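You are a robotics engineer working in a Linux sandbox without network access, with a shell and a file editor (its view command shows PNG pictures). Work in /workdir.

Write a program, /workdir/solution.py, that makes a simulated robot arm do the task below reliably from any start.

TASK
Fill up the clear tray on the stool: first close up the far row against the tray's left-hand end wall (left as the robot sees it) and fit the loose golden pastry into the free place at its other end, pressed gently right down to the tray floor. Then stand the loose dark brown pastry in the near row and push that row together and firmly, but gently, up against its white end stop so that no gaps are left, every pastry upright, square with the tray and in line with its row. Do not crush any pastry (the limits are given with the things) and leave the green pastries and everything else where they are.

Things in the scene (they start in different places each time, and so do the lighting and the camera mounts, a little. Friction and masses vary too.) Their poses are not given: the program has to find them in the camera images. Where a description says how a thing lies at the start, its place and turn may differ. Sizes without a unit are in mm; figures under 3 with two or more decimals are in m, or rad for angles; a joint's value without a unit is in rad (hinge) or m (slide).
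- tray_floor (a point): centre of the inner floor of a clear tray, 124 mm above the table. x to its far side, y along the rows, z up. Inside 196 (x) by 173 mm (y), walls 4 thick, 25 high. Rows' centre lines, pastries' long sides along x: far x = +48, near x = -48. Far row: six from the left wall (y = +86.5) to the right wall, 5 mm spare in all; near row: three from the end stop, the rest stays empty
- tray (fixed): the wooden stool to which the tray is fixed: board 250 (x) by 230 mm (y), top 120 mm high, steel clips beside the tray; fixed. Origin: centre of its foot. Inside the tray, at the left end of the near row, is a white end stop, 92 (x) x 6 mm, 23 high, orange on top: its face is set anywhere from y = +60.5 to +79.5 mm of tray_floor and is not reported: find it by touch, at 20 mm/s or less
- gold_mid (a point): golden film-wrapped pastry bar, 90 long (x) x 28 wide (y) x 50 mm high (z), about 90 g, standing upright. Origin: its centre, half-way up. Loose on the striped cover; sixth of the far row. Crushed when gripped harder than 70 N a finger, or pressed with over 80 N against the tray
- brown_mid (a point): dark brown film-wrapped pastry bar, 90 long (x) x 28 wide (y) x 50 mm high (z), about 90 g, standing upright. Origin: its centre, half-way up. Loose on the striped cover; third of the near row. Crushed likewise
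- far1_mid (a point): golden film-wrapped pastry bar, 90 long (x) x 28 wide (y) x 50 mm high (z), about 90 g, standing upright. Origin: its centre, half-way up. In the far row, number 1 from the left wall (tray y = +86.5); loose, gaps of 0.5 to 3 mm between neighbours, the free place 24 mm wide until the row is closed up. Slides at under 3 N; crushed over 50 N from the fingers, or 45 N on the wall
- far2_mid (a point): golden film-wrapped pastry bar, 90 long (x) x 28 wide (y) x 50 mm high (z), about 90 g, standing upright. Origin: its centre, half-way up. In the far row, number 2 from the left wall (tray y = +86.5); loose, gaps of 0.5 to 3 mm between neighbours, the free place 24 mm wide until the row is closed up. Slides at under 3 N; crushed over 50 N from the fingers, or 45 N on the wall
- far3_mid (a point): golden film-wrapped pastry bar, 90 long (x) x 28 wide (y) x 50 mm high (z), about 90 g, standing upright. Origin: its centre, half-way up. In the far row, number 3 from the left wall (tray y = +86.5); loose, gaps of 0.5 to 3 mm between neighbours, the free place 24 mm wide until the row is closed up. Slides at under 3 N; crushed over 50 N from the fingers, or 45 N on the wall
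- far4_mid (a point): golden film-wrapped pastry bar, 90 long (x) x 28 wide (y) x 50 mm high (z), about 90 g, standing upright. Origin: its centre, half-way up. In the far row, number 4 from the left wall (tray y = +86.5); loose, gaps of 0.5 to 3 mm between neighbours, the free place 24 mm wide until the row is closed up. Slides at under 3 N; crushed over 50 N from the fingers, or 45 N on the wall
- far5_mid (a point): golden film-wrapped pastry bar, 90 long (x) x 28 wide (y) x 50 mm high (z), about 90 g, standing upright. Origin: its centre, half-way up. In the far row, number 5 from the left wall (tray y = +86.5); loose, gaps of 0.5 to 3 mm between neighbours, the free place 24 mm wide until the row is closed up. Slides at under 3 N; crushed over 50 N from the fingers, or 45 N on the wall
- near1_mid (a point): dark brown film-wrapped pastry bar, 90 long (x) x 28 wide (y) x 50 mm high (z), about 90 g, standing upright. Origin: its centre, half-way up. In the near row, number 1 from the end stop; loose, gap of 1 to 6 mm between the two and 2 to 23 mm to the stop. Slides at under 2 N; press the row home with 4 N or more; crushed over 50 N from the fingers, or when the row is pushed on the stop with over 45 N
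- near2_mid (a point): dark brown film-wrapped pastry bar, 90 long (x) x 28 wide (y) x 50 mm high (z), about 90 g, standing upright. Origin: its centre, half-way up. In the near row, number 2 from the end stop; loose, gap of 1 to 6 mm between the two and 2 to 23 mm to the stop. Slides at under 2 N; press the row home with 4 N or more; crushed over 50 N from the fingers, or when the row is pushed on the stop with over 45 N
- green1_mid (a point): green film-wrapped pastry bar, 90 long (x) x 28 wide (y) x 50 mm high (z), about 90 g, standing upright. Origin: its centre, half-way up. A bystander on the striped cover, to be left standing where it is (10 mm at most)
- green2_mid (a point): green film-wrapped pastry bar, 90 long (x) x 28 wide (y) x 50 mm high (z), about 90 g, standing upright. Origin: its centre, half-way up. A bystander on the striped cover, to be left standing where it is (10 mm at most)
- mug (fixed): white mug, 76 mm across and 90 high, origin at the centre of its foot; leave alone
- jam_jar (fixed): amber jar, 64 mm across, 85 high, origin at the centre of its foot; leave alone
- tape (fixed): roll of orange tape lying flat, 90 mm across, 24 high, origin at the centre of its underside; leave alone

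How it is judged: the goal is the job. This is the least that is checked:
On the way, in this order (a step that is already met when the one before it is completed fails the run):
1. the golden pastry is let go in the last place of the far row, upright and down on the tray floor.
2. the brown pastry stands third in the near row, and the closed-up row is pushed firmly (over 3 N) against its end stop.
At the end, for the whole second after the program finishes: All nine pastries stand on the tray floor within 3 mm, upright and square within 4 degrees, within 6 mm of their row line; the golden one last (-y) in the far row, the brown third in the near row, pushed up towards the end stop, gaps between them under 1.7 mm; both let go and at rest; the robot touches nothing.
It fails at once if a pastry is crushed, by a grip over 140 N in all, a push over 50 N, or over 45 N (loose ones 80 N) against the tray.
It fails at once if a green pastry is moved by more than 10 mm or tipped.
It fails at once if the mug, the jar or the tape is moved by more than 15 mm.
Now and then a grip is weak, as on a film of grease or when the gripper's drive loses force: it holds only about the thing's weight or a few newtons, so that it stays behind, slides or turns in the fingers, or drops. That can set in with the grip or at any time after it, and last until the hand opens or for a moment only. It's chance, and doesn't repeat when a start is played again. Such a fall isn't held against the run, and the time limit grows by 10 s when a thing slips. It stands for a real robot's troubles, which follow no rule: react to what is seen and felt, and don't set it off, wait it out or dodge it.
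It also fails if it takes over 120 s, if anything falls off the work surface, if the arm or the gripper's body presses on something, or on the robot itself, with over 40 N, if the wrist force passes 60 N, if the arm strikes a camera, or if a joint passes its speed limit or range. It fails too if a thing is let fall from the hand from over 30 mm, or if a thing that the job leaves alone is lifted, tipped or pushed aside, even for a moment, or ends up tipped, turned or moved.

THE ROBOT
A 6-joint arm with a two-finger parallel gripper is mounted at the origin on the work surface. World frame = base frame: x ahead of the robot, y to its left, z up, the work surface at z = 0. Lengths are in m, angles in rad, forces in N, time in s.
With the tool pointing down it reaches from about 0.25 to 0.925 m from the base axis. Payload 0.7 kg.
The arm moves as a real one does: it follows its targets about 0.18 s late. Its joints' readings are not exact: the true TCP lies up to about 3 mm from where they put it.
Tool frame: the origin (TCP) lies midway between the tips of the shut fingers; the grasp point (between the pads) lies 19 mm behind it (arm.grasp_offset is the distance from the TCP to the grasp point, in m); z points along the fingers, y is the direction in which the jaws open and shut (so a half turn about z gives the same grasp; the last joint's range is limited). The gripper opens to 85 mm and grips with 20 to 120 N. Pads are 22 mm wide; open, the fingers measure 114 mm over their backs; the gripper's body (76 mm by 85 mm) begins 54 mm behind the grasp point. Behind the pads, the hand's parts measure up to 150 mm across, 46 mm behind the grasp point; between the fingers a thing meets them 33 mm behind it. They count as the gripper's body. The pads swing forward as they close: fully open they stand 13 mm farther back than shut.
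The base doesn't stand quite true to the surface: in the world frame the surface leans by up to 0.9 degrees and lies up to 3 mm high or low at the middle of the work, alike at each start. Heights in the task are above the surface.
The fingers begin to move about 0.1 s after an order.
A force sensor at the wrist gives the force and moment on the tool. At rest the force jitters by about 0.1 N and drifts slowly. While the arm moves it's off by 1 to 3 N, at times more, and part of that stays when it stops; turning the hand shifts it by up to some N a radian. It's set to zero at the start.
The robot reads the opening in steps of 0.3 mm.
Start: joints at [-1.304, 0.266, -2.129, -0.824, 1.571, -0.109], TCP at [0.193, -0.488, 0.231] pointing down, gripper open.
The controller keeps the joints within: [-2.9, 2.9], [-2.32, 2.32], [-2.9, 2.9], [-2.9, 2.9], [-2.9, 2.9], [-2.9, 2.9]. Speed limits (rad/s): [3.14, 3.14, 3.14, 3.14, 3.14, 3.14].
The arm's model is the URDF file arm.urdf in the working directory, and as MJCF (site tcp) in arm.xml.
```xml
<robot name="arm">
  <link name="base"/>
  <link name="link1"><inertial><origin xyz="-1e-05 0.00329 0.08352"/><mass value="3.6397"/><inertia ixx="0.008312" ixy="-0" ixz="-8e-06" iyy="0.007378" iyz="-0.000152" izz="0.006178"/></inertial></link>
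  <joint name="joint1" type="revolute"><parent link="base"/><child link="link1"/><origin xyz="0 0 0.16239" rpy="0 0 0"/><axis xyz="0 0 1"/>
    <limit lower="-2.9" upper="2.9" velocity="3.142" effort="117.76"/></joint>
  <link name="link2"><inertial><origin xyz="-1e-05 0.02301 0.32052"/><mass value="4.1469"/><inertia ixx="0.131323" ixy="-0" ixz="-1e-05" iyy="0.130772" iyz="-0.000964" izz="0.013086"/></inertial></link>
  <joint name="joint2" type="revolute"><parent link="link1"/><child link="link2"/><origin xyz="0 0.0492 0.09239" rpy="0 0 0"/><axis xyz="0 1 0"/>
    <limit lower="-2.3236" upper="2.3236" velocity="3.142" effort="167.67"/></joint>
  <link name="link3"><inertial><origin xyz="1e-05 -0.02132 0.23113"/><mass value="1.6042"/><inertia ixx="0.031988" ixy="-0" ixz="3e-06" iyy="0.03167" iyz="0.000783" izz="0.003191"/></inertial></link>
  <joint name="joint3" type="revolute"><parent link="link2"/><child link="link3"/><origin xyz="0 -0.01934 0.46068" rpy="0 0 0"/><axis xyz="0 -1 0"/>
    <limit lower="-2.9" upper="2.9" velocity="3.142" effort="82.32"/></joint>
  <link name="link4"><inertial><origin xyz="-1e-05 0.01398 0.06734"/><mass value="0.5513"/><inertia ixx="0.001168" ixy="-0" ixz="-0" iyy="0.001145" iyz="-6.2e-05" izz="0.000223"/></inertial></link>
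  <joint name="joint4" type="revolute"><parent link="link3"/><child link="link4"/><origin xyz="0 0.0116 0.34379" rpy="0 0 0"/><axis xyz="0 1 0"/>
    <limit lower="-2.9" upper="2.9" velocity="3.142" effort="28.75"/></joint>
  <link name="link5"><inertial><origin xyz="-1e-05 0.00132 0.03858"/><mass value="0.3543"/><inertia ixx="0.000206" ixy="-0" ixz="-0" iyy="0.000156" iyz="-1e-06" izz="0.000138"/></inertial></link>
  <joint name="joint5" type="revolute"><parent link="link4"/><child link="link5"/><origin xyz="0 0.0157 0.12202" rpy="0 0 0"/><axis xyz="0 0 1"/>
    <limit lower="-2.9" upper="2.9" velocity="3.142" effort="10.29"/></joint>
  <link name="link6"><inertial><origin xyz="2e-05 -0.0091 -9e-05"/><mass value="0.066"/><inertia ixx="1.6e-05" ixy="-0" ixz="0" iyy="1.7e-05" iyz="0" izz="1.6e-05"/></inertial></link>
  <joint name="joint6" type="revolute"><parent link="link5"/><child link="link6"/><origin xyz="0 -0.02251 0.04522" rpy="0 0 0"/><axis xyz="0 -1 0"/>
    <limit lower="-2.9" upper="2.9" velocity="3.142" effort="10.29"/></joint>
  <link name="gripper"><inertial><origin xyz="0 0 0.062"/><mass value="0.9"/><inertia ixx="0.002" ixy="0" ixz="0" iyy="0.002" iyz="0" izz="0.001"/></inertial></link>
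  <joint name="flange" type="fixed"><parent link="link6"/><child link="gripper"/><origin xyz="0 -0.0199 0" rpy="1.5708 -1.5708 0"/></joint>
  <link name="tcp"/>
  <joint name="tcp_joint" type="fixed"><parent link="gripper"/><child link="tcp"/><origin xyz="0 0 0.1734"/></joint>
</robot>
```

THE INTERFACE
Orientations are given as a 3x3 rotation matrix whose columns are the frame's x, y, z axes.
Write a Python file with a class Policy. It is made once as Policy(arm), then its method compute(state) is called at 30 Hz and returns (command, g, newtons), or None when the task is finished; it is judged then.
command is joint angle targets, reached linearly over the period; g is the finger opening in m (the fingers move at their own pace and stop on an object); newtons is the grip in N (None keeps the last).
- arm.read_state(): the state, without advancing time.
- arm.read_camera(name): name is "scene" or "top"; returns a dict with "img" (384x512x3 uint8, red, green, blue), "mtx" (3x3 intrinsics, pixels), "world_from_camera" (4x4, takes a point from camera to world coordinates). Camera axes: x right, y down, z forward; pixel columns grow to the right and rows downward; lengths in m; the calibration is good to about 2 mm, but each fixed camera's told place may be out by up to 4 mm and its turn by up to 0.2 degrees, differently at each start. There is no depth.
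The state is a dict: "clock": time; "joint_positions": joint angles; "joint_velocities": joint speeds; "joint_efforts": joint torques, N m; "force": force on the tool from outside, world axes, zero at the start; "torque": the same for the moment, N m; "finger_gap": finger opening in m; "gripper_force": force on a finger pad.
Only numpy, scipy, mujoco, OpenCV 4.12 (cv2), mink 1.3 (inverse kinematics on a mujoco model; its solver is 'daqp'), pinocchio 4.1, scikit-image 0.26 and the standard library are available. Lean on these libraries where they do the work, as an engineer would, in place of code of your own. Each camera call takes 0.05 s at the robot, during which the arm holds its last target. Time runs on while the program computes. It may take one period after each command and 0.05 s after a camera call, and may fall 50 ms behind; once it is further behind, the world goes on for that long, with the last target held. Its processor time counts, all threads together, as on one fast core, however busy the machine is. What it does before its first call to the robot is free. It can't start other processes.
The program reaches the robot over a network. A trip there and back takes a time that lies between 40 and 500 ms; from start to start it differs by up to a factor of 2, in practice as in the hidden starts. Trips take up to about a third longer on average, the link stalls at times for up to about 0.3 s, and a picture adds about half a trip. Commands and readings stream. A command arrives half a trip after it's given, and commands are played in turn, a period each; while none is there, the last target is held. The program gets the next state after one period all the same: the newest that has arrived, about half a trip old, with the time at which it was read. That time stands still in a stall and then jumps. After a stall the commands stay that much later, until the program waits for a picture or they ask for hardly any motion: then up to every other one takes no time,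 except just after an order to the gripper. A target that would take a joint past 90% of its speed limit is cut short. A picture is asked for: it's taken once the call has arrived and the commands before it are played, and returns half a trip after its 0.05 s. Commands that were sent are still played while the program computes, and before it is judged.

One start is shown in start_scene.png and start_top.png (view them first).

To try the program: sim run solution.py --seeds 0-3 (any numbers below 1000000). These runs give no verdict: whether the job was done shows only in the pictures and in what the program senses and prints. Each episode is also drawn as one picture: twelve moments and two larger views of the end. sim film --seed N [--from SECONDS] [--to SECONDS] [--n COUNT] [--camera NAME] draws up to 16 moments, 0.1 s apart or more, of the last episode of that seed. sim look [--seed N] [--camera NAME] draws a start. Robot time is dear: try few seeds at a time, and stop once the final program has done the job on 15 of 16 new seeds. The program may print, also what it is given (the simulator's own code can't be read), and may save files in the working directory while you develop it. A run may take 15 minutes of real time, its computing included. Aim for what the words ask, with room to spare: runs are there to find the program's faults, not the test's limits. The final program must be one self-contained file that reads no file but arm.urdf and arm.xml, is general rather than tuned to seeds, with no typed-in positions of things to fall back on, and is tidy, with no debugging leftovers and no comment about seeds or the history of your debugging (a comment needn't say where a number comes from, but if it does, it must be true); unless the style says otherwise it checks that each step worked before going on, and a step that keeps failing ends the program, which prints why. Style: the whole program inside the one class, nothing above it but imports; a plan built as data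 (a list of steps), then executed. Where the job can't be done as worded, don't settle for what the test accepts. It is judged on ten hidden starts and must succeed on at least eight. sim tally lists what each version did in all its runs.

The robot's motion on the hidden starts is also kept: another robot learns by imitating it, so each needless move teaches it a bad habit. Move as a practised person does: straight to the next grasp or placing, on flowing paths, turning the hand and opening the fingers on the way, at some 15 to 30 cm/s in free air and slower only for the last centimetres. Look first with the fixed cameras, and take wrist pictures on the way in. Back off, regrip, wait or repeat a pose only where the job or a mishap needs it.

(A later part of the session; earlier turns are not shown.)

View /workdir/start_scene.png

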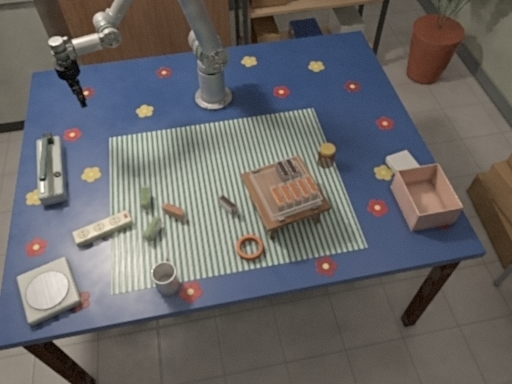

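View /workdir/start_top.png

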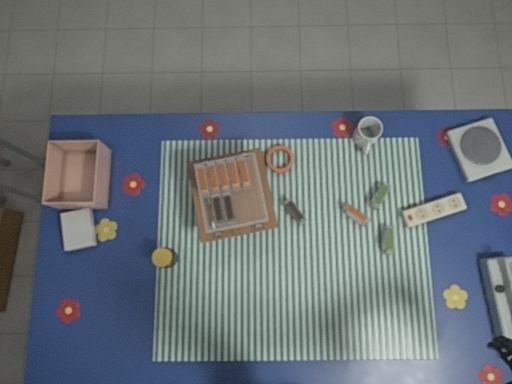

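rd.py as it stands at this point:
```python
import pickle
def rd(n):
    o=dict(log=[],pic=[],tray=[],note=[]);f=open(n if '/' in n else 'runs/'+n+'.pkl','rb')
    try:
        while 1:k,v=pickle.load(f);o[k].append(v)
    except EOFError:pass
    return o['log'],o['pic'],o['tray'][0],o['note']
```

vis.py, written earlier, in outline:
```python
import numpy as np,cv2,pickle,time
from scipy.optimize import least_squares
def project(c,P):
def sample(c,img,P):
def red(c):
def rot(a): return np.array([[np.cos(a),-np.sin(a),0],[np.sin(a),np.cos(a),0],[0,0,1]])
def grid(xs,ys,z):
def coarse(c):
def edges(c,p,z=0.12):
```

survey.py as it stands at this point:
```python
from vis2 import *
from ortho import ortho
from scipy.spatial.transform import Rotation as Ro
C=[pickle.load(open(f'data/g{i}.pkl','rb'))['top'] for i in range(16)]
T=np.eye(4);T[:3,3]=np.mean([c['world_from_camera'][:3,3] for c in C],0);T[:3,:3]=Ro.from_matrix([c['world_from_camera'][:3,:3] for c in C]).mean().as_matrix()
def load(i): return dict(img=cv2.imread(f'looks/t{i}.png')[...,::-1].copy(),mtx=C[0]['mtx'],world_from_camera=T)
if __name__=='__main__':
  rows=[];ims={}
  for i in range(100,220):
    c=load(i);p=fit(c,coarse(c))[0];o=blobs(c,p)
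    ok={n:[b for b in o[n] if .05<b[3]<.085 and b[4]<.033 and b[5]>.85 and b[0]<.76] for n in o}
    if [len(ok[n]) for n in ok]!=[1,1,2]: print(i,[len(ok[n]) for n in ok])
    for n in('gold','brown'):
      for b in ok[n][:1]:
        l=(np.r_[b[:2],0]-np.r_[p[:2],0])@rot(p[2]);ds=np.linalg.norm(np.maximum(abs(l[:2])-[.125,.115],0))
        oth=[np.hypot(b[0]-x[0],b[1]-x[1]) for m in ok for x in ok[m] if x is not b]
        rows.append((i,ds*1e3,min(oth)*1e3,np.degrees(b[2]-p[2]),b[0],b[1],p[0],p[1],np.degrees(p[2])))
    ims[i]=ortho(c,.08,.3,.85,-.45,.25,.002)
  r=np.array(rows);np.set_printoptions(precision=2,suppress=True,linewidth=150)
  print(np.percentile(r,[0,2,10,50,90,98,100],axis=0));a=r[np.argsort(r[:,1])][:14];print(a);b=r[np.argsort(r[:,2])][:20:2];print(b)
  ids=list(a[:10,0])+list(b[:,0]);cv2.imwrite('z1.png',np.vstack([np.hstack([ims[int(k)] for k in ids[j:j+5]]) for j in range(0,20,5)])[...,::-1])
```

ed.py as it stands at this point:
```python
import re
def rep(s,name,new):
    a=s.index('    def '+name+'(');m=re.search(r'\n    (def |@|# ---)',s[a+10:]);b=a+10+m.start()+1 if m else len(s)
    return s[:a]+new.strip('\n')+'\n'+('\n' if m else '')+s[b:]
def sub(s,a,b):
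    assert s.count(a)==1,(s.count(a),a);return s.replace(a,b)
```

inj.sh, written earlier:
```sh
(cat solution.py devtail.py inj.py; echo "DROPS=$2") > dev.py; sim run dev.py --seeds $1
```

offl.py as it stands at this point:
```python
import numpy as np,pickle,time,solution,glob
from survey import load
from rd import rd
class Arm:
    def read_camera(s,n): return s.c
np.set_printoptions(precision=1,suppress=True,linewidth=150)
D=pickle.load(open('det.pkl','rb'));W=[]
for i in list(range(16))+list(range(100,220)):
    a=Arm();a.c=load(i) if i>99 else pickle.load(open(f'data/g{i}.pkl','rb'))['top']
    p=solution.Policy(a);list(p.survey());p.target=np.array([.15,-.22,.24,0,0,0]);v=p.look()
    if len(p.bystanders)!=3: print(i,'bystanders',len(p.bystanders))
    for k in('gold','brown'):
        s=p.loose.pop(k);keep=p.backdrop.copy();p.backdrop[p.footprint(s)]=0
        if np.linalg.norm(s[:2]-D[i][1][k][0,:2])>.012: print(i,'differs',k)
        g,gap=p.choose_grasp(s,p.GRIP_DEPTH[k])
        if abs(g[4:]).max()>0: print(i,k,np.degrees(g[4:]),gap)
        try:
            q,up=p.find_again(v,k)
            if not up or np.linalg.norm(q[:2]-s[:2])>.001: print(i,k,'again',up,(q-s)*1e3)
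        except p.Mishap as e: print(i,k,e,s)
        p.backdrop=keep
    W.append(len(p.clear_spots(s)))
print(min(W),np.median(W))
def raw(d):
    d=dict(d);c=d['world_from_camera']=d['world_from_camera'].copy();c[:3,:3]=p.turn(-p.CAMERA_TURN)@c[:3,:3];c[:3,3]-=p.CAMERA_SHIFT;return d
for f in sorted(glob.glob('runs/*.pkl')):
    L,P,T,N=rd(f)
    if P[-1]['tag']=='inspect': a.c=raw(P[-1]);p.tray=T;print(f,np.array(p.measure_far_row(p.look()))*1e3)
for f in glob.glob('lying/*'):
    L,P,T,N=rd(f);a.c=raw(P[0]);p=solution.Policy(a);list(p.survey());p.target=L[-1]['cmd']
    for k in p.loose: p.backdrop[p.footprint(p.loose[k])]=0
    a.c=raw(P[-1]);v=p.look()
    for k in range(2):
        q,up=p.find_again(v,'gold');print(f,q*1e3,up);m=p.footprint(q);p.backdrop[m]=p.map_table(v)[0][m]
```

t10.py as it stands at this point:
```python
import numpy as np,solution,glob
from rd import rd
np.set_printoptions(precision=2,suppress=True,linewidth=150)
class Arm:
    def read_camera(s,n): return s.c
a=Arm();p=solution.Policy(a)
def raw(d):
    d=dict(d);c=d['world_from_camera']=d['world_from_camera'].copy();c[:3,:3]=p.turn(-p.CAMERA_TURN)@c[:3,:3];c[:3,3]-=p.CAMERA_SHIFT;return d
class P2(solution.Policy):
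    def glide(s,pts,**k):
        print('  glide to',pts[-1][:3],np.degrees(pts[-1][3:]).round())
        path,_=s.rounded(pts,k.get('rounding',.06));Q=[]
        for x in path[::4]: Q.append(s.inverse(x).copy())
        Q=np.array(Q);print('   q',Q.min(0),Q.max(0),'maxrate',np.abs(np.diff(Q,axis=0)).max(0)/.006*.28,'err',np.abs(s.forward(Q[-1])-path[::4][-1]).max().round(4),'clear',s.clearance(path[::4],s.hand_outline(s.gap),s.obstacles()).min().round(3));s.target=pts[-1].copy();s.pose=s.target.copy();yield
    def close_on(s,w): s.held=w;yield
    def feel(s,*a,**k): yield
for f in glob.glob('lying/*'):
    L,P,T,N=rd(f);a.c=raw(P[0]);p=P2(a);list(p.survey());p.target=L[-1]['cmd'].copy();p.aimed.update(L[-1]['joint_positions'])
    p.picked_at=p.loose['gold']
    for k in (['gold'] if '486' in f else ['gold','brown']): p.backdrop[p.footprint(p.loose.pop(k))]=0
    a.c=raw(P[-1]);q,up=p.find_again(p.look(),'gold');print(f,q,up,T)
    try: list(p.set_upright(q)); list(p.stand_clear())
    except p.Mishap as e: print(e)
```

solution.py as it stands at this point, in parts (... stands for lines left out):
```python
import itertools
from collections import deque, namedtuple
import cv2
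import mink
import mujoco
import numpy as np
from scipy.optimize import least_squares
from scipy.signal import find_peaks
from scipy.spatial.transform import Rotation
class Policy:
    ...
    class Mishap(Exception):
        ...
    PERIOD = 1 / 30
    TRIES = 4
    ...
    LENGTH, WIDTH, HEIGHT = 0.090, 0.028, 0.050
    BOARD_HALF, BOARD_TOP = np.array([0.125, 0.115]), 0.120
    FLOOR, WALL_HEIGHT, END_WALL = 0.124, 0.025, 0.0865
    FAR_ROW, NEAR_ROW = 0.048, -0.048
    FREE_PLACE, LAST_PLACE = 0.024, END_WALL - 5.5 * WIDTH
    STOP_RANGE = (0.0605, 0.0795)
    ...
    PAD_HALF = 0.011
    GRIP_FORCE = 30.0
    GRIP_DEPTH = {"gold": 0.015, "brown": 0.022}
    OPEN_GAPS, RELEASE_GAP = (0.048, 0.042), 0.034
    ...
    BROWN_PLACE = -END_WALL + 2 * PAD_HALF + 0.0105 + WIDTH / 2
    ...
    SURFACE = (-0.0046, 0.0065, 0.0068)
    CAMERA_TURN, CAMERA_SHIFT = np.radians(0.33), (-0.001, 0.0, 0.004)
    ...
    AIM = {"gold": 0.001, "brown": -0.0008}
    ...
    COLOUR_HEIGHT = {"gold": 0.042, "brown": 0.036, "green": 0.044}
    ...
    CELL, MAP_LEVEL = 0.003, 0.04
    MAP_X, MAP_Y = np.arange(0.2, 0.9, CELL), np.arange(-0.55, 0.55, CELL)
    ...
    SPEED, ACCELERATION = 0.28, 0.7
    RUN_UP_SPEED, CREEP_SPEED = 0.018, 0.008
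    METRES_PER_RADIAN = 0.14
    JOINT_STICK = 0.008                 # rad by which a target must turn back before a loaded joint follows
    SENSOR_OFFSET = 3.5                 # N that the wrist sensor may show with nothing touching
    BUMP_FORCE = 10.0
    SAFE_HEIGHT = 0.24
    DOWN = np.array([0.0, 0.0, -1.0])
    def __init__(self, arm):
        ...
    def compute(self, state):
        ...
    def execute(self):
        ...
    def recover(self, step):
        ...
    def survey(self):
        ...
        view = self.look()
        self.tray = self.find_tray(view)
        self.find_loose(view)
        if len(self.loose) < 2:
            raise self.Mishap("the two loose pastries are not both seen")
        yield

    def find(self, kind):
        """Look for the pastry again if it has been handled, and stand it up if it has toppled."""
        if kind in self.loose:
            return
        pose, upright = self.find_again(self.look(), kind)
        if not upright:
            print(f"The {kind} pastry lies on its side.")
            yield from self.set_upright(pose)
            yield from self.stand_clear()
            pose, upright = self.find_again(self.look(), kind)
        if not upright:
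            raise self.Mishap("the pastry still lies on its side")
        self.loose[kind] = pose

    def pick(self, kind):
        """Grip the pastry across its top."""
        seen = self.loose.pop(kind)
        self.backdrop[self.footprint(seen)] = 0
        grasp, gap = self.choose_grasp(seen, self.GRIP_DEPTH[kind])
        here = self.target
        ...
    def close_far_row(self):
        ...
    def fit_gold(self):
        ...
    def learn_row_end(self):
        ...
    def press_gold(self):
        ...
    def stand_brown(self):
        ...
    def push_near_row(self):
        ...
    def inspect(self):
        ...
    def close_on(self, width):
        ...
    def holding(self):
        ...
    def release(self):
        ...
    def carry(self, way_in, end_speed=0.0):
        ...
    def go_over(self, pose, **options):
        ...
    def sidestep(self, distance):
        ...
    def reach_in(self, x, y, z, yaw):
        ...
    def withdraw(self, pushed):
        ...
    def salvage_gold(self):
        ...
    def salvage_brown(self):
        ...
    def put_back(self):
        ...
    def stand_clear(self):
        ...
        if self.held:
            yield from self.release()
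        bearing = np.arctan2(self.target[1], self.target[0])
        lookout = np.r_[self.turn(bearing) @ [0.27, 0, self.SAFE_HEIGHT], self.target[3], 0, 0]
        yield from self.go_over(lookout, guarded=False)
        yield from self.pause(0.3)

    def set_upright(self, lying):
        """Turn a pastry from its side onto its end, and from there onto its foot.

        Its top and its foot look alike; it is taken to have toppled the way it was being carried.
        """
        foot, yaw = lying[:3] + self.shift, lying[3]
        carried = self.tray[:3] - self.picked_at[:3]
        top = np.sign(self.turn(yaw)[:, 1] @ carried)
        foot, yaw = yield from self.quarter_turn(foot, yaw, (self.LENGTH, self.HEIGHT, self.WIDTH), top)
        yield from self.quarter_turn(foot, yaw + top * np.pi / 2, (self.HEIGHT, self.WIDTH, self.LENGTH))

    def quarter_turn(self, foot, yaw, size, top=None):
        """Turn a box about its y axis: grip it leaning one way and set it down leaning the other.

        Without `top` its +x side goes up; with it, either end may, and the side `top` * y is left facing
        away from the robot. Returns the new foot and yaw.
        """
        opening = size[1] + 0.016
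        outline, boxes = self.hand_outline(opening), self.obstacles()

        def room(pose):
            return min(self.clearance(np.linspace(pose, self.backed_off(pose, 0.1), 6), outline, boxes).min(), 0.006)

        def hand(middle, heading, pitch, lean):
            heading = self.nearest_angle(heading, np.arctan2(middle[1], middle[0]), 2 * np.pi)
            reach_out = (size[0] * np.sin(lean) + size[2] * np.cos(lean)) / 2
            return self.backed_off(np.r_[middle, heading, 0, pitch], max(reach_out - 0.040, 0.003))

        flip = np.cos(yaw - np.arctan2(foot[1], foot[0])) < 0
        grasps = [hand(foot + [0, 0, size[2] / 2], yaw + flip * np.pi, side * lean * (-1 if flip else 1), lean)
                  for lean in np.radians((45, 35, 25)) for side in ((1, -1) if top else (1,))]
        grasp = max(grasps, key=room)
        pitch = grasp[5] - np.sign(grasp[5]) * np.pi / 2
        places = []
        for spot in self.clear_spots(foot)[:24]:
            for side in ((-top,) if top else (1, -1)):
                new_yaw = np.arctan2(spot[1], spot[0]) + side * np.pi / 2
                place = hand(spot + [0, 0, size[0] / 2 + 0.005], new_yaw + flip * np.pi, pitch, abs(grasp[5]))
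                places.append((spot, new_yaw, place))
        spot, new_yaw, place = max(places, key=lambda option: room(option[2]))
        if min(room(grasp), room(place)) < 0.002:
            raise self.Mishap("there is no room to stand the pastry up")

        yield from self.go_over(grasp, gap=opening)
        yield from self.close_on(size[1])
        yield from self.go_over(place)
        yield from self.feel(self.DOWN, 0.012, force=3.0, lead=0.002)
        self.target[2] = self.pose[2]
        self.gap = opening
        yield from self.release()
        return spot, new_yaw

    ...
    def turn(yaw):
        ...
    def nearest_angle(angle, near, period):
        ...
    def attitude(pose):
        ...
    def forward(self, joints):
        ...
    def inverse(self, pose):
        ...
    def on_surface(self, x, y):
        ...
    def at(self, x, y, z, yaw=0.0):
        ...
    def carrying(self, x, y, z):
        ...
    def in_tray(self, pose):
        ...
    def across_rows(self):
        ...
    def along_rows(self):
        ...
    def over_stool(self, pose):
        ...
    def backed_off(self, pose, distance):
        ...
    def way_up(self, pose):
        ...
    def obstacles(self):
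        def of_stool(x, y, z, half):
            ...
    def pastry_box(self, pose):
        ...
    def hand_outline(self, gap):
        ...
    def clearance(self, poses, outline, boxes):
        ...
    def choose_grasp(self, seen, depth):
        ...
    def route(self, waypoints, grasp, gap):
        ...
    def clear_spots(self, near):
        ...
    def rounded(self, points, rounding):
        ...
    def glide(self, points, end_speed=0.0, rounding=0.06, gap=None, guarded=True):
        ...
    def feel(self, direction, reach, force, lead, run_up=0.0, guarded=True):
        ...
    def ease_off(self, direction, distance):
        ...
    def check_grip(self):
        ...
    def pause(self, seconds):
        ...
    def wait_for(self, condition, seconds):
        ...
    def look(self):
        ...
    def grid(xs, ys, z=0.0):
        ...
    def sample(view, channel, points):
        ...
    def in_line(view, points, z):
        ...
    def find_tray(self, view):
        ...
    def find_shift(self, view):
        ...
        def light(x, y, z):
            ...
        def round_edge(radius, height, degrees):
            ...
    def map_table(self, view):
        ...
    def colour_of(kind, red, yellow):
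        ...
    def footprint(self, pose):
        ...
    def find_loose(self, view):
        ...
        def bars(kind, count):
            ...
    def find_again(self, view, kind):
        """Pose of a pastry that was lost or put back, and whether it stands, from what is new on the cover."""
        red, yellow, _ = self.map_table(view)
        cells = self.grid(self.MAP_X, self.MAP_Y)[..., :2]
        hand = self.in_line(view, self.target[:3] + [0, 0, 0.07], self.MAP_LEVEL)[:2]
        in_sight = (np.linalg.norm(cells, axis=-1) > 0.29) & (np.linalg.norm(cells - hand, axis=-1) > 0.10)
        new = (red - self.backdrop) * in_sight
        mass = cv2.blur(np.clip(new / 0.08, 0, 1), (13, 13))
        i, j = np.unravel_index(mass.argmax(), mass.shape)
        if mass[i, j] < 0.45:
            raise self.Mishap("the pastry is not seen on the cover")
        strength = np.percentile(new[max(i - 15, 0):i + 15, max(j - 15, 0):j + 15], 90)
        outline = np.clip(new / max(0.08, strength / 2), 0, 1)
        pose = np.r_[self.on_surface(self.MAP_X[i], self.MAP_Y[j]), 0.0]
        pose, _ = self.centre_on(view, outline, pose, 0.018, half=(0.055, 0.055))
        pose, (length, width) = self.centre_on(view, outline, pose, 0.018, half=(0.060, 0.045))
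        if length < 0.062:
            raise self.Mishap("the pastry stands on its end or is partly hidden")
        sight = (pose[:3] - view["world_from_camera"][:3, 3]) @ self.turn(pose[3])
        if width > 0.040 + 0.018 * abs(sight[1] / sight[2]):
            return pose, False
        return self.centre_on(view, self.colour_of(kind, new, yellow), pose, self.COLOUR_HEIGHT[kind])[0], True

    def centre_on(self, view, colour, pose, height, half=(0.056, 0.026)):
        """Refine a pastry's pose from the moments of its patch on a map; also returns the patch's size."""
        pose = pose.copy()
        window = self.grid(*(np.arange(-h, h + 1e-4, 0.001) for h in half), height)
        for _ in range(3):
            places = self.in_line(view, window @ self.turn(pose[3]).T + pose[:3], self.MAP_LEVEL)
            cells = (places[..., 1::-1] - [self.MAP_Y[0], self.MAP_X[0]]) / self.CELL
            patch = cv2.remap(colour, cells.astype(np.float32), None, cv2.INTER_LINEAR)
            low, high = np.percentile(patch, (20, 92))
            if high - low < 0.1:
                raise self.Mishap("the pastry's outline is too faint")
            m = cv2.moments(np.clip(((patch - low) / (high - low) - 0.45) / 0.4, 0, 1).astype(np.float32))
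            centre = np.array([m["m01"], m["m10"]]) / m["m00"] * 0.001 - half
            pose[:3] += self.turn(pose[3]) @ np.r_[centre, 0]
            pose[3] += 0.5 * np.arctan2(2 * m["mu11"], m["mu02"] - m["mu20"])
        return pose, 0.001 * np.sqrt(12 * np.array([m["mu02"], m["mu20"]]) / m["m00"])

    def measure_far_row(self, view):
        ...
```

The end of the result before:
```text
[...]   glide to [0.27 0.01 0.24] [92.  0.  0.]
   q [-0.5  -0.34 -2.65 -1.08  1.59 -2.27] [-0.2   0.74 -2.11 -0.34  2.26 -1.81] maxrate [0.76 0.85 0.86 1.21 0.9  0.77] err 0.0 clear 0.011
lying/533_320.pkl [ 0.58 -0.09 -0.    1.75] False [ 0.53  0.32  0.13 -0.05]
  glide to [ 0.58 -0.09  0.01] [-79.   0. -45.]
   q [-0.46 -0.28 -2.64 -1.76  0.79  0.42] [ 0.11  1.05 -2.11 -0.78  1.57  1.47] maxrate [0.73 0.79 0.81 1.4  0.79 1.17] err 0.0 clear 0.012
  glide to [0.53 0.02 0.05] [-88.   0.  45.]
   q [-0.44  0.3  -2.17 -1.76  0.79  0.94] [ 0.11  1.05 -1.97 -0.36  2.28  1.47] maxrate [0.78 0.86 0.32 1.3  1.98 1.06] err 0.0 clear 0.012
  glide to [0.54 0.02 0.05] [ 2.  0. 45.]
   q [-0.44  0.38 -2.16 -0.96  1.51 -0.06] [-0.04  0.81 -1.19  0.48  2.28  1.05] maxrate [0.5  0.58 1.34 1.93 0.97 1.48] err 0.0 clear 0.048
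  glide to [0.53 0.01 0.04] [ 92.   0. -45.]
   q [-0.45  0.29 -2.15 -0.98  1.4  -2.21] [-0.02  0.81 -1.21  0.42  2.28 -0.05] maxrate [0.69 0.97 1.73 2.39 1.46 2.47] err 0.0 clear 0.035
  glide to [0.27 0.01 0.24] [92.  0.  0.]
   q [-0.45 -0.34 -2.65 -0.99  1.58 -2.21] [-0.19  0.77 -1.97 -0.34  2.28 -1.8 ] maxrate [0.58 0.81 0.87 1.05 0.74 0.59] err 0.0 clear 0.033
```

```bash
cd /workdir && sh inj.sh 22 "[('stand brown',lambda x,y,z:y>-260 and z>30)]"; sh inj.sh 23 "[('close far row',lambda x,y,z:y>-250 and z>20)]"
```

```text
seed 22: ran (64.53 s, 0.29 s of it while the program computed)
  peaks (forces smoothed over 0.04 s; joint_speed as a share of its limit): {'wrist_N': 12.96, 'joint_speed': 0.7}
  printed:
      log 603_212
      inject 17.5 [ -55. -256.   43.]
    18.2 s, stand brown: the pastry slipped out of the fingers.
    The brown pastry lies on its side.
      gap, x [ 0.8 -0.7]  | pick gold 4.2s shift [1.5 2. ] | fit gold 11.7s shift [1.5 1.7] | press gold 13.1s | stand brown 53.5s
    The tray is filled.
seed 22 drawn, picture: /workdir/pics/film_62_22.png
1 run
seed 23: ran (64.34 s, 0.17 s of it while the program computed)
  peaks (forces smoothed over 0.04 s; joint_speed as a share of its limit): {'wrist_N': 14.83, 'joint_speed': 0.71}
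  printed:
      log 578_73
      inject 4.7 [-107. -227.   21.]
    5.5 s, close far row: the pastry slipped out of the fingers.
    The gold pastry lies on its side.
      gap, x [ 0.5 -2.4]  | pick gold 4.0s shift [1. 5.] | pick gold 33.6s shift [1. 5.] | fit gold 41.0s shift [0.9 3.7] | press gold 42.7s | stand brown 52.1s
    The tray is filled.
seed 23 drawn, picture: /workdir/pics/film_63_23.png
1 run
```

```bash
cd /workdir && python ev.py 4; python - <<'E'
from rd import rd
import numpy as np,cv2
from vis import project
import solution
o=[]
for n in('603_212','578_73'):
    L,P,T,N=rd(n);print([p['tag'] for p in P])
    o.append(np.hstack([cv2.resize(p['img'][90:310,180:430],None,fx=2,fy=2,interpolation=cv2.INTER_CUBIC) for p in [P[0]]+[p for p in P if p['tag'].startswith('find')][:2]]))
cv2.imwrite('z2.png',np.vstack(o)[...,::-1])
E
```

View /workdir/z2.png

View /workdir/z1.png

```text
562_143 t 53 gold x [-0.6  1.  -0.8  1.1 -0.6 -4. ] pitch [27.4 28.1 28.1 28.5 28.5] | brown x [ 0.4  0.8 -4. ] pitch [27.9 28.1]
486_257 t 48 gold x [ 0.4  1.2  1.4 -1.7 -0.6 -1.3] pitch [28.6 28.  28.6 28.1 29. ] | brown x [-3.  -2.5 -2.7] pitch [28.5 28.8]
603_212 t 63 gold x [ 0.3 -1.3  0.3 -0.1 -0.4 -0.5] pitch [27.8 28.3 28.3 28.9 26.4] | brown x [-1.1 -0.5  1.2] pitch [29.1 36.9]
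578_73 t 62 gold x [ 0.9  1.2 -0.9  0.7 -0.9 -2.2] pitch [27.8 28.1 27.8 28.4 26.5] | brown x [-0.2 -0.8  0.9] pitch [28.  28.1]
['survey', 'pick gold', 'find brown', 'find brown', 'inspect']
['survey', 'pick gold', 'find gold', 'find gold', 'inspect']
```

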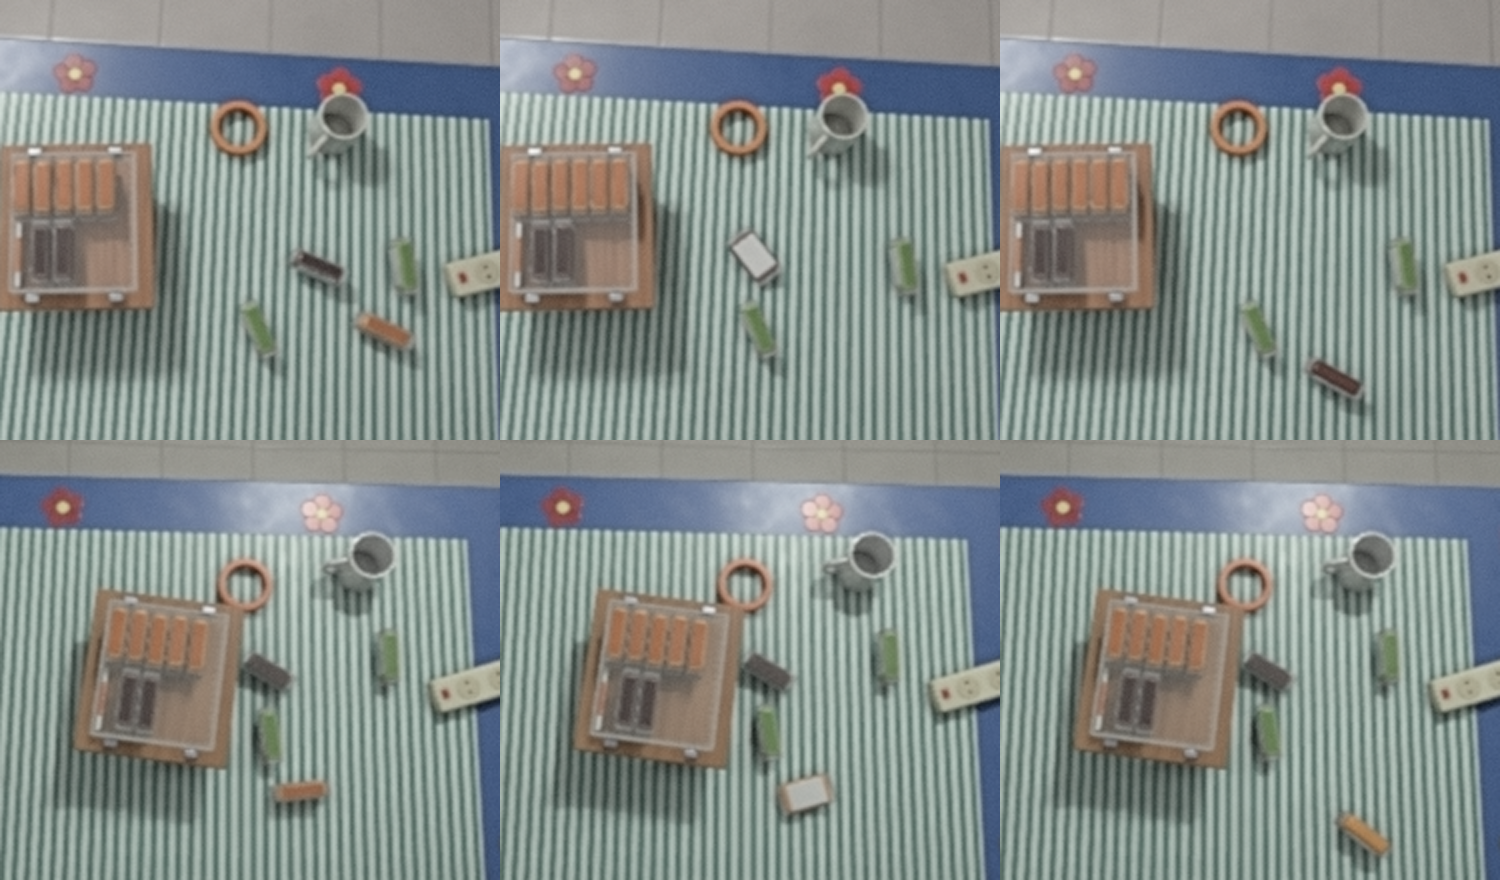

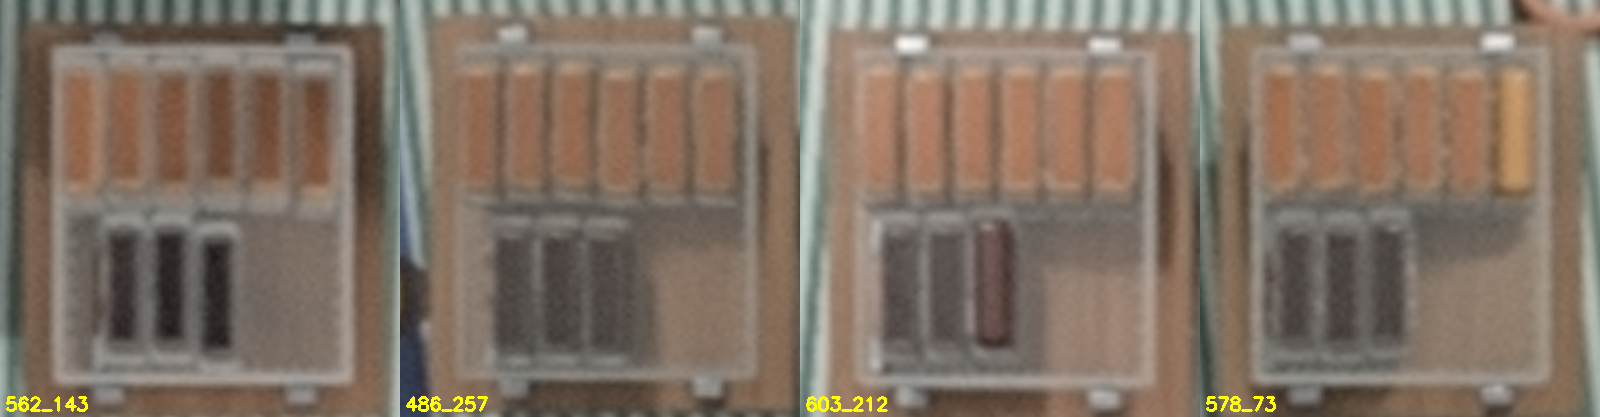

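```bash
cd /workdir && cp runs/603_212.pkl runs/578_73.pkl /tmp/ && cat > t11.py <<'E'
import numpy as np,pickle,solution,glob,cv2
from survey import load
from rd import rd
class Arm:
    def read_camera(s,n): return s.c
np.set_printoptions(precision=2,suppress=True,linewidth=150)
def tint(p,v,s):
    pts=p.grid(np.linspace(-.025,.025,11),np.linspace(-.004,.004,5),.046)@p.turn(s[3]).T+s[:3]
    c=p.sample(v,'img',pts).reshape(-1,3).mean(0)+4
    return np.r_[(c[0]-c[1])/c[1],(c[1]-c[2])/c[1],(c[0]-c[2])/c[0],c[1]/100]
R={'gold':[],'brown':[]};D={'gold':[],'brown':[]}
def ref(p,v,k):
    return tint(p,v,np.r_[p.at(.048 if k=='gold' else -.048,.04,0)[:3]-p.shift,p.tray[3]])
for i in range(100,220):
    a=Arm();a.c=load(i);p=solution.Policy(a);list(p.survey());v=p.look()
    for k in R: R[k].append(tint(p,v,p.loose[k]))
for k in R: print(k,np.percentile(R[k],[0,5,50,95,100],axis=0))
def raw(d):
    d=dict(d);c=d['world_from_camera']=d['world_from_camera'].copy();c[:3,:3]=p.turn(-p.CAMERA_TURN)@c[:3,:3];c[:3,3]-=p.CAMERA_SHIFT;return d
for f,k in(('/tmp/603_212.pkl','brown'),('/tmp/578_73.pkl','gold')):
    L,P,T,N=rd(f);a.c=raw(P[0]);p=solution.Policy(a);list(p.survey());p.target=np.array([.27,0,.24,0,0,0]);print(k,tint(p,p.look(),p.loose[k]))
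    for kk in p.loose:
        if kk==k or kk=='gold': p.backdrop[p.footprint(p.loose[kk])]=0
    a.c=raw(P[3]);v=p.look();q,up=p.find_again(v,k);print(up,tint(p,v,q))
    a.c=raw(P[4]);print('in tray',tint(p,p.look(),p.at(*((.048,-.0675) if k=='gold' else (-.048,.0)),0)))
E
python t11.py
```

```text
gold [[0.16 0.1  0.23 0.64]
 [0.26 0.16 0.34 0.94]
 [0.35 0.22 0.42 1.13]
 [0.41 0.25 0.47 1.32]
 [0.45 0.27 0.48 1.48]]
brown [[-0.01  0.02  0.03  0.52]
 [ 0.02  0.03  0.05  0.56]
 [ 0.08  0.04  0.11  0.76]
 [ 0.12  0.06  0.15  1.08]
 [ 0.13  0.07  0.16  1.49]]
brown [0.11 0.03 0.13 0.62]
True [0.29 0.07 0.28 0.68]
in tray [0.27 0.07 0.26 0.76]
gold [0.37 0.22 0.43 1.07]
True [0.29 0.3  0.46 1.33]
in tray [0.28 0.29 0.44 1.48]
```

```bash
cd /workdir && python - <<'E'
from ed import *
s=open('solution.py').read()
def sub(a,b):
    global s
    assert s.count(a)==1,a; s=s.replace(a,b)
def between(a,b,new):
    global s
    i=s.index(a);j=s.index(b,i);s=s[:i]+new+s[j:]
between("    def find(self, kind)","    def pick(",'''    def find(self, kind):
        """Look for the pastry again if it has been handled, and stand it up if it has toppled."""
        if kind in self.loose:
            return
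        for _ in range(3):
            pose, posture = self.find_again(self.look(), kind)
            if posture == "upright":
                self.loose[kind] = pose
                return
            print(f"The {kind} pastry is {posture}.")
            yield from self.set_upright(pose, posture)
            yield from self.stand_clear()
        raise self.Mishap("the pastry could not be stood upright")

''')
between("    def set_upright(","        opening = size[1]",'''    def set_upright(self, pose, posture):
        """Turn a pastry onto its end, and from there onto its foot.

        On its side it does not show which way its top is; it is taken to have toppled forwards.
        """
        if posture == "on its side":
            size = (self.LENGTH, self.HEIGHT, self.WIDTH)
            top = np.sign(self.turn(pose[3])[:, 1] @ (self.tray[:3] - self.picked_at[:3]))
        else:
            size, top = (self.LENGTH, self.WIDTH, self.HEIGHT), 0
        ways = [(pose[3], top), (pose[3] + np.pi, -top)]
        foot, yaw = yield from self.quarter_turn(pose[:3] + self.shift, size, ways)
        yield from self.quarter_turn(foot, (self.HEIGHT, self.WIDTH, self.LENGTH), [(yaw, 0)])

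    def quarter_turn(self, foot, size, ways):
        """Turn the +x side of a box up: grip it leaning one way and set it down leaning the other.

        Each of the `ways` to do it is the box's yaw, and the side that its top then faces: +y (1), -y (-1)
        or +x (0). Returns its new foot and the direction of its top.
        """
''')
between("        def hand(middle","        if min(room(grasp)",'''        def hand(middle, yaw, pitch, lean, flip):
            heading = self.nearest_angle(yaw + flip * np.pi, np.arctan2(middle[1], middle[0]), 2 * np.pi)
            overhang = (size[0] * np.sin(lean) + size[2] * np.cos(lean)) / 2
            return self.backed_off(np.r_[middle, heading, 0, -pitch if flip else pitch], max(overhang - 0.040, 0.003))

        grasps = []
        for lean, (yaw, top) in itertools.product(np.radians((45, 35, 25)), ways):
            flip = np.cos(yaw - np.arctan2(foot[1], foot[0])) < 0
            grasps.append((hand(foot + [0, 0, size[2] / 2], yaw, lean, lean, flip), lean, flip, top))
        grasp, lean, flip, top = max(grasps, key=lambda option: room(option[0]))
        places = []
        for spot, side in itertools.product(self.clear_spots(foot)[:24], (-top,) if top else (1, -1)):
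            yaw = np.arctan2(spot[1], spot[0]) + side * np.pi / 2
            places.append((hand(spot + [0, 0, size[0] / 2 + 0.005], yaw, lean - np.pi / 2, lean, flip), spot, yaw))
        place, spot, yaw = max(places, key=lambda option: room(option[0]))
''')
sub("        return spot, new_yaw\n","        return spot, yaw + top * np.pi / 2\n")
sub("and whether it stands, from","and how it rests, from")
sub("""            return pose, False
        return self.centre_on(view, self.colour_of(kind, new, yellow), pose, self.COLOUR_HEIGHT[kind])[0], True
""","""            return pose, "on its side"
        # The foot has no film over it: a golden one is yellower than the top, a brown one redder.
        face = self.grid(np.linspace(-0.025, 0.025, 11), np.linspace(-0.004, 0.004, 5), 0.030)
        red, yellow = (self.sample(view, tint, face @ self.turn(pose[3]).T + pose[:3] - [0, 0, 0.012]).mean()
                       for tint in ("red", "yellow"))
        XX
""")
between("        # The foot has no film","    def centre_on",'''        pose, _ = self.centre_on(view, self.colour_of(kind, new, yellow), pose, self.COLOUR_HEIGHT[kind])
        face = self.grid(np.linspace(-0.025, 0.025, 11), np.linspace(-0.004, 0.004, 5), self.HEIGHT - 0.004)
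        red, yellow = (self.sample(view, tint, face @ self.turn(pose[3]).T + pose[:3]).mean()
                       for tint in ("red", "yellow"))
        # A golden pastry's foot is yellower than its top, and a brown one's is redder.
        inverted = yellow > 0.85 * red if kind == "gold" else red > 0.19
        return pose, "upside down" if inverted else "upright"

''')
open('solution.py','w').write(s)
E
sed -i 's/if not up or/if up!="upright" or/; s/^for f in glob.glob(.lying/for f in [] and glob.glob('"'"'lying/' offl.py; python offl.py | grep -v runs; python t11.py | tail -6
sed -i 's/p.set_upright(q)/p.set_upright(q,up)); list(p.stand_clear()); print("inv"); list(p.set_upright(q,"upside down")/' t10.py; python t10.py
```

```text
15 brown [12. 30.] 0.048
114 gold [ 0. 20.] 0.048
137 gold [ 0. 20.] 0.048
148 brown [-6.  0.] 0.048
153 gold [ 0. 10.] 0.048
181 gold [ 0. 30.] 0.048
191 gold [  0. -10.] 0.048
9 29.5
brown [0.11 0.03 0.13 0.62]
upside down [0.29 0.07 0.28 0.68]
in tray [0.27 0.07 0.26 0.76]
gold [0.37 0.22 0.43 1.07]
upside down [0.29 0.3  0.46 1.33]
in tray [0.28 0.29 0.44 1.48]
lying/558_265.pkl [ 0.46 -0.21 -0.   -0.08] on its side [ 0.56  0.27  0.12 -0.14]
  glide to [ 0.46 -0.21  0.01] [-4.  0. 45.]
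   q [-0.66 -0.28 -2.63 -0.78  1.32 -0.56] [-0.41  0.83 -1.38  0.32  1.57 -0.24] maxrate [0.58 0.97 1.5  1.35 0.39 0.56] err 0.0 clear 0.012
  glide to [ 0.41 -0.31  0.05] [-127.    0.  -45.]
   q [-0.58  0.27 -2.23 -1.27  0.8  -0.26] [-0.36  0.83 -1.37  0.32  1.63  1.97] maxrate [0.43 0.67 1.22 2.03 1.35 2.36] err 0.0 clear 0.01
  glide to [ 0.42 -0.31  0.05] [-37.   0.  45.]
   q [-0.76  0.28 -2.23 -1.28  0.8  -0.06] [-0.36  0.81 -1.28  0.39  1.68  1.97] maxrate [0.69 0.95 1.64 2.3  1.53 2.44] err 0.0 clear 0.045
  glide to [ 0.41 -0.32  0.03] [ 53.   0. -45.]
   q [-1.15  0.27 -2.2  -1.01  1.4  -2.23] [-0.71  0.79 -1.28  0.39  2.28 -0.06] maxrate [0.71 0.95 1.67 2.36 1.45 2.48] err 0.0 clear 0.032
  glide to [ 0.21 -0.17  0.24] [53.  0.  0.]
   q [-1.15 -0.34 -2.65 -1.02  1.58 -2.23] [-0.88  0.77 -2.01 -0.34  2.28 -1.8 ] maxrate [0.63 0.79 0.86 1.09 0.78 0.63] err 0.0 clear 0.03
inv
  glide to [ 0.47 -0.21  0.03] [-4.  0. 45.]
   q [-0.87 -0.35 -2.66 -0.8   1.25 -1.8 ] [-0.41  0.8  -1.36  0.33  1.57 -0.24] maxrate [1.07 0.93 1.53 1.44 0.62 1.85] err 0.0 clear 0.021
  glide to [ 0.41 -0.32  0.05] [ 53.   0. -45.]
   q [-1.15  0.25 -2.2  -0.97  1.31 -2.23] [-0.41  0.81 -1.36  0.32  2.28 -0.24] maxrate [0.9  0.96 1.63 2.29 1.37 2.1 ] err 0.0 clear 0.021
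  glide to [ 0.41 -0.3   0.05] [53.  0. 45.]
   q [-1.15  0.23 -2.22 -1.25  0.81 -2.23] [-0.35  0.8  -2.01 -0.36  2.28 -1.17] maxrate [1.   0.66 0.51 1.5  1.74 1.34] err 0.0 clear 0.048
  glide to [ 0.41 -0.32  0.03] [ 53.   0. -45.]
   q [-1.15  0.23 -2.22 -1.27  0.8  -2.23] [-0.35  0.81 -2.01 -0.36  2.28 -1.17] maxrate [1.   0.67 0.51 1.5  1.74 1.34] err 0.0 clear 0.03
  glide to [ 0.21 -0.17  0.24] [53.  0.  0.]
   q [-1.15 -0.34 -2.65 -1.02  1.58 -2.23] [-0.88  0.77 -2.01 -0.34  2.28 -1.8 ] maxrate [0.63 0.79 0.86 1.09 0.78 0.63] err 0.0 clear 0.03
lying/486_257.pkl [ 0.47  0.02 -0.    0.84] on its side [ 0.49  0.26  0.12 -0.11]
  glide to [0.47 0.02 0.01] [ 48.   0. -35.]
   q [-0.45 -0.35 -2.77 -2.45  1.57 -1.23] [ 0.11  1.18 -2.58 -0.74  2.15  0.23] maxrate [0.72 1.44 0.58 1.67 0.98 1.63] err 0.0 clear 0.009
  glide to [0.47 0.02 0.05] [-88.   0.  55.]
   q [-0.55  0.11 -2.72 -2.46  1.57 -1.23] [-0.19  1.19 -1.91 -0.04  2.38  0.83] maxrate [0.69 1.44 0.95 1.94 1.52 2.18] err 0.0 clear 0.008
  glide to [0.48 0.02 0.05] [ 2.  0. 45.]
   q [-0.55  0.34 -2.26 -0.81  1.51 -0.06] [-0.04  0.73 -1.41  0.4   2.39  0.84] maxrate [0.61 0.61 1.21 1.54 0.96 1.01] err 0.0 clear 0.012
  glide to [0.47 0.01 0.04] [ 92.   0. -45.]
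   q [-0.5   0.19 -2.31 -1.06  1.4  -2.27] [-0.02  0.73 -1.45  0.32  2.26 -0.06] maxrate [0.77 0.92 1.54 2.37 1.45 2.52] err 0.0 clear 0.014
  glide to [0.27 0.01 0.24] [92.  0.  0.]
   q [-0.5  -0.34 -2.65 -1.08  1.59 -2.27] [-0.2   0.74 -2.11 -0.34  2.26 -1.81] maxrate [0.76 0.85 0.86 1.21 0.9  0.77] err 0.0 clear 0.011
inv
  glide to [0.46 0.02 0.03] [ 48.   0. -45.]
   q [-0.57 -0.35 -2.78 -2.59  1.57 -1.8 ] [-0.19  1.27 -2.58 -0.74  2.34 -1.15] maxrate [0.8  2.04 0.68 3.27 1.01 1.02] err 0.0 clear 0.016
  glide to [0.47 0.01 0.06] [-88.   0.  45.]
   q [-0.57  0.11 -2.78 -2.6   1.57 -1.35] [-0.2   1.27 -2.01 -0.24  2.34  0.97] maxrate [0.82 1.61 0.95 2.14 1.72 2.42] err 0.0 clear 0.014
  glide to [0.47 0.03 0.05] [92.  0. 35.]
   q [-0.5   0.25 -2.38 -1.44  0.97 -1.38] [ 0.29  0.74 -1.68  0.2   2.26  0.98] maxrate [0.57 0.83 1.04 2.1  0.91 1.87] err 0.0 clear 0.018
  glide to [0.47 0.04 0.04] [ 96.   0. -55.]
   q [-0.49  0.15 -2.38 -1.45  0.97 -2.44] [ 0.29  0.75 -2.01 -0.13  2.38 -1.28] maxrate [1.08 0.84 0.77 2.08 1.84 1.66] err 0.0 clear 0.012
  glide to [0.27 0.02 0.24] [96.  0.  0.]
   q [-0.49 -0.35 -2.66 -0.83  1.57 -2.44] [-0.13  0.75 -2.01 -0.11  2.38 -1.8 ] maxrate [0.92 0.91 0.97 1.22 1.04 0.92] err 0.0 clear 0.012
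lying/533_320.pkl [ 0.58 -0.09 -0.    1.75] on its side [ 0.53  0.32  0.13 -0.05]
  glide to [ 0.58 -0.09  0.01] [-79.   0. -45.]
   q [-0.46 -0.28 -2.64 -1.76  0.79  0.42] [ 0.11  1.05 -2.11 -0.78  1.57  1.47] maxrate [0.73 0.79 0.81 1.4  0.79 1.17] err 0.0 clear 0.012
  glide to [0.53 0.02 0.05] [-88.   0.  45.]
   q [-0.44  0.3  -2.17 -1.76  0.79  0.94] [ 0.11  1.05 -1.97 -0.36  2.28  1.47] maxrate [0.78 0.86 0.32 1.3  1.98 1.06] err 0.0 clear 0.012
  glide to [0.54 0.02 0.05] [ 2.  0. 45.]
   q [-0.44  0.38 -2.16 -0.96  1.51 -0.06] [-0.04  0.81 -1.19  0.48  2.28  1.05] maxrate [0.5  0.58 1.34 1.93 0.97 1.48] err 0.0 clear 0.048
  glide to [0.53 0.01 0.04] [ 92.   0. -45.]
   q [-0.45  0.29 -2.15 -0.98  1.4  -2.21] [-0.02  0.81 -1.21  0.42  2.28 -0.05] maxrate [0.69 0.97 1.73 2.39 1.46 2.47] err 0.0 clear 0.035
  glide to [0.27 0.01 0.24] [92.  0.  0.]
   q [-0.45 -0.34 -2.65 -0.99  1.58 -2.21] [-0.19  0.77 -1.97 -0.34  2.28 -1.8 ] maxrate [0.58 0.81 0.87 1.05 0.74 0.59] err 0.0 clear 0.033
inv
  glide to [ 0.58 -0.08  0.03] [-79.   0. -45.]
   q [-0.29 -0.35 -2.68 -1.91  0.79 -1.8 ] [ 0.12  1.   -2.13 -0.74  1.77  1.48] maxrate [0.5  0.76 1.01 2.18 1.18 2.12] err 0.0 clear 0.031
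  glide to [0.53 0.01 0.06] [-88.   0.  45.]
   q [-0.45  0.3  -2.17 -1.73  0.79  0.93] [ 0.12  1.01 -1.96 -0.35  2.28  1.48] maxrate [0.79 0.85 0.33 1.33 1.98 1.07] err 0.0 clear 0.027
  glide to [0.53 0.03 0.05] [92.  0. 45.]
   q [-0.45  0.38 -2.18 -1.22  0.8  -1.3 ] [ 0.32  0.8  -1.41  0.39  2.28  1.04] maxrate [0.55 0.63 1.21 2.37 0.98 1.85] err 0.0 clear 0.033
  glide to [0.53 0.01 0.04] [ 92.   0. -45.]
   q [-0.45  0.26 -2.18 -1.23  0.8  -2.21] [ 0.32  0.81 -1.97 -0.36  2.28 -1.18] maxrate [0.97 0.63 0.5  1.47 1.74 1.32] err 0.0 clear 0.033
  glide to [0.27 0.01 0.24] [92.  0.  0.]
   q [-0.45 -0.34 -2.65 -0.99  1.58 -2.21] [-0.19  0.77 -1.97 -0.34  2.28 -1.8 ] maxrate [0.58 0.81 0.87 1.05 0.74 0.59] err 0.0 clear 0.033
```

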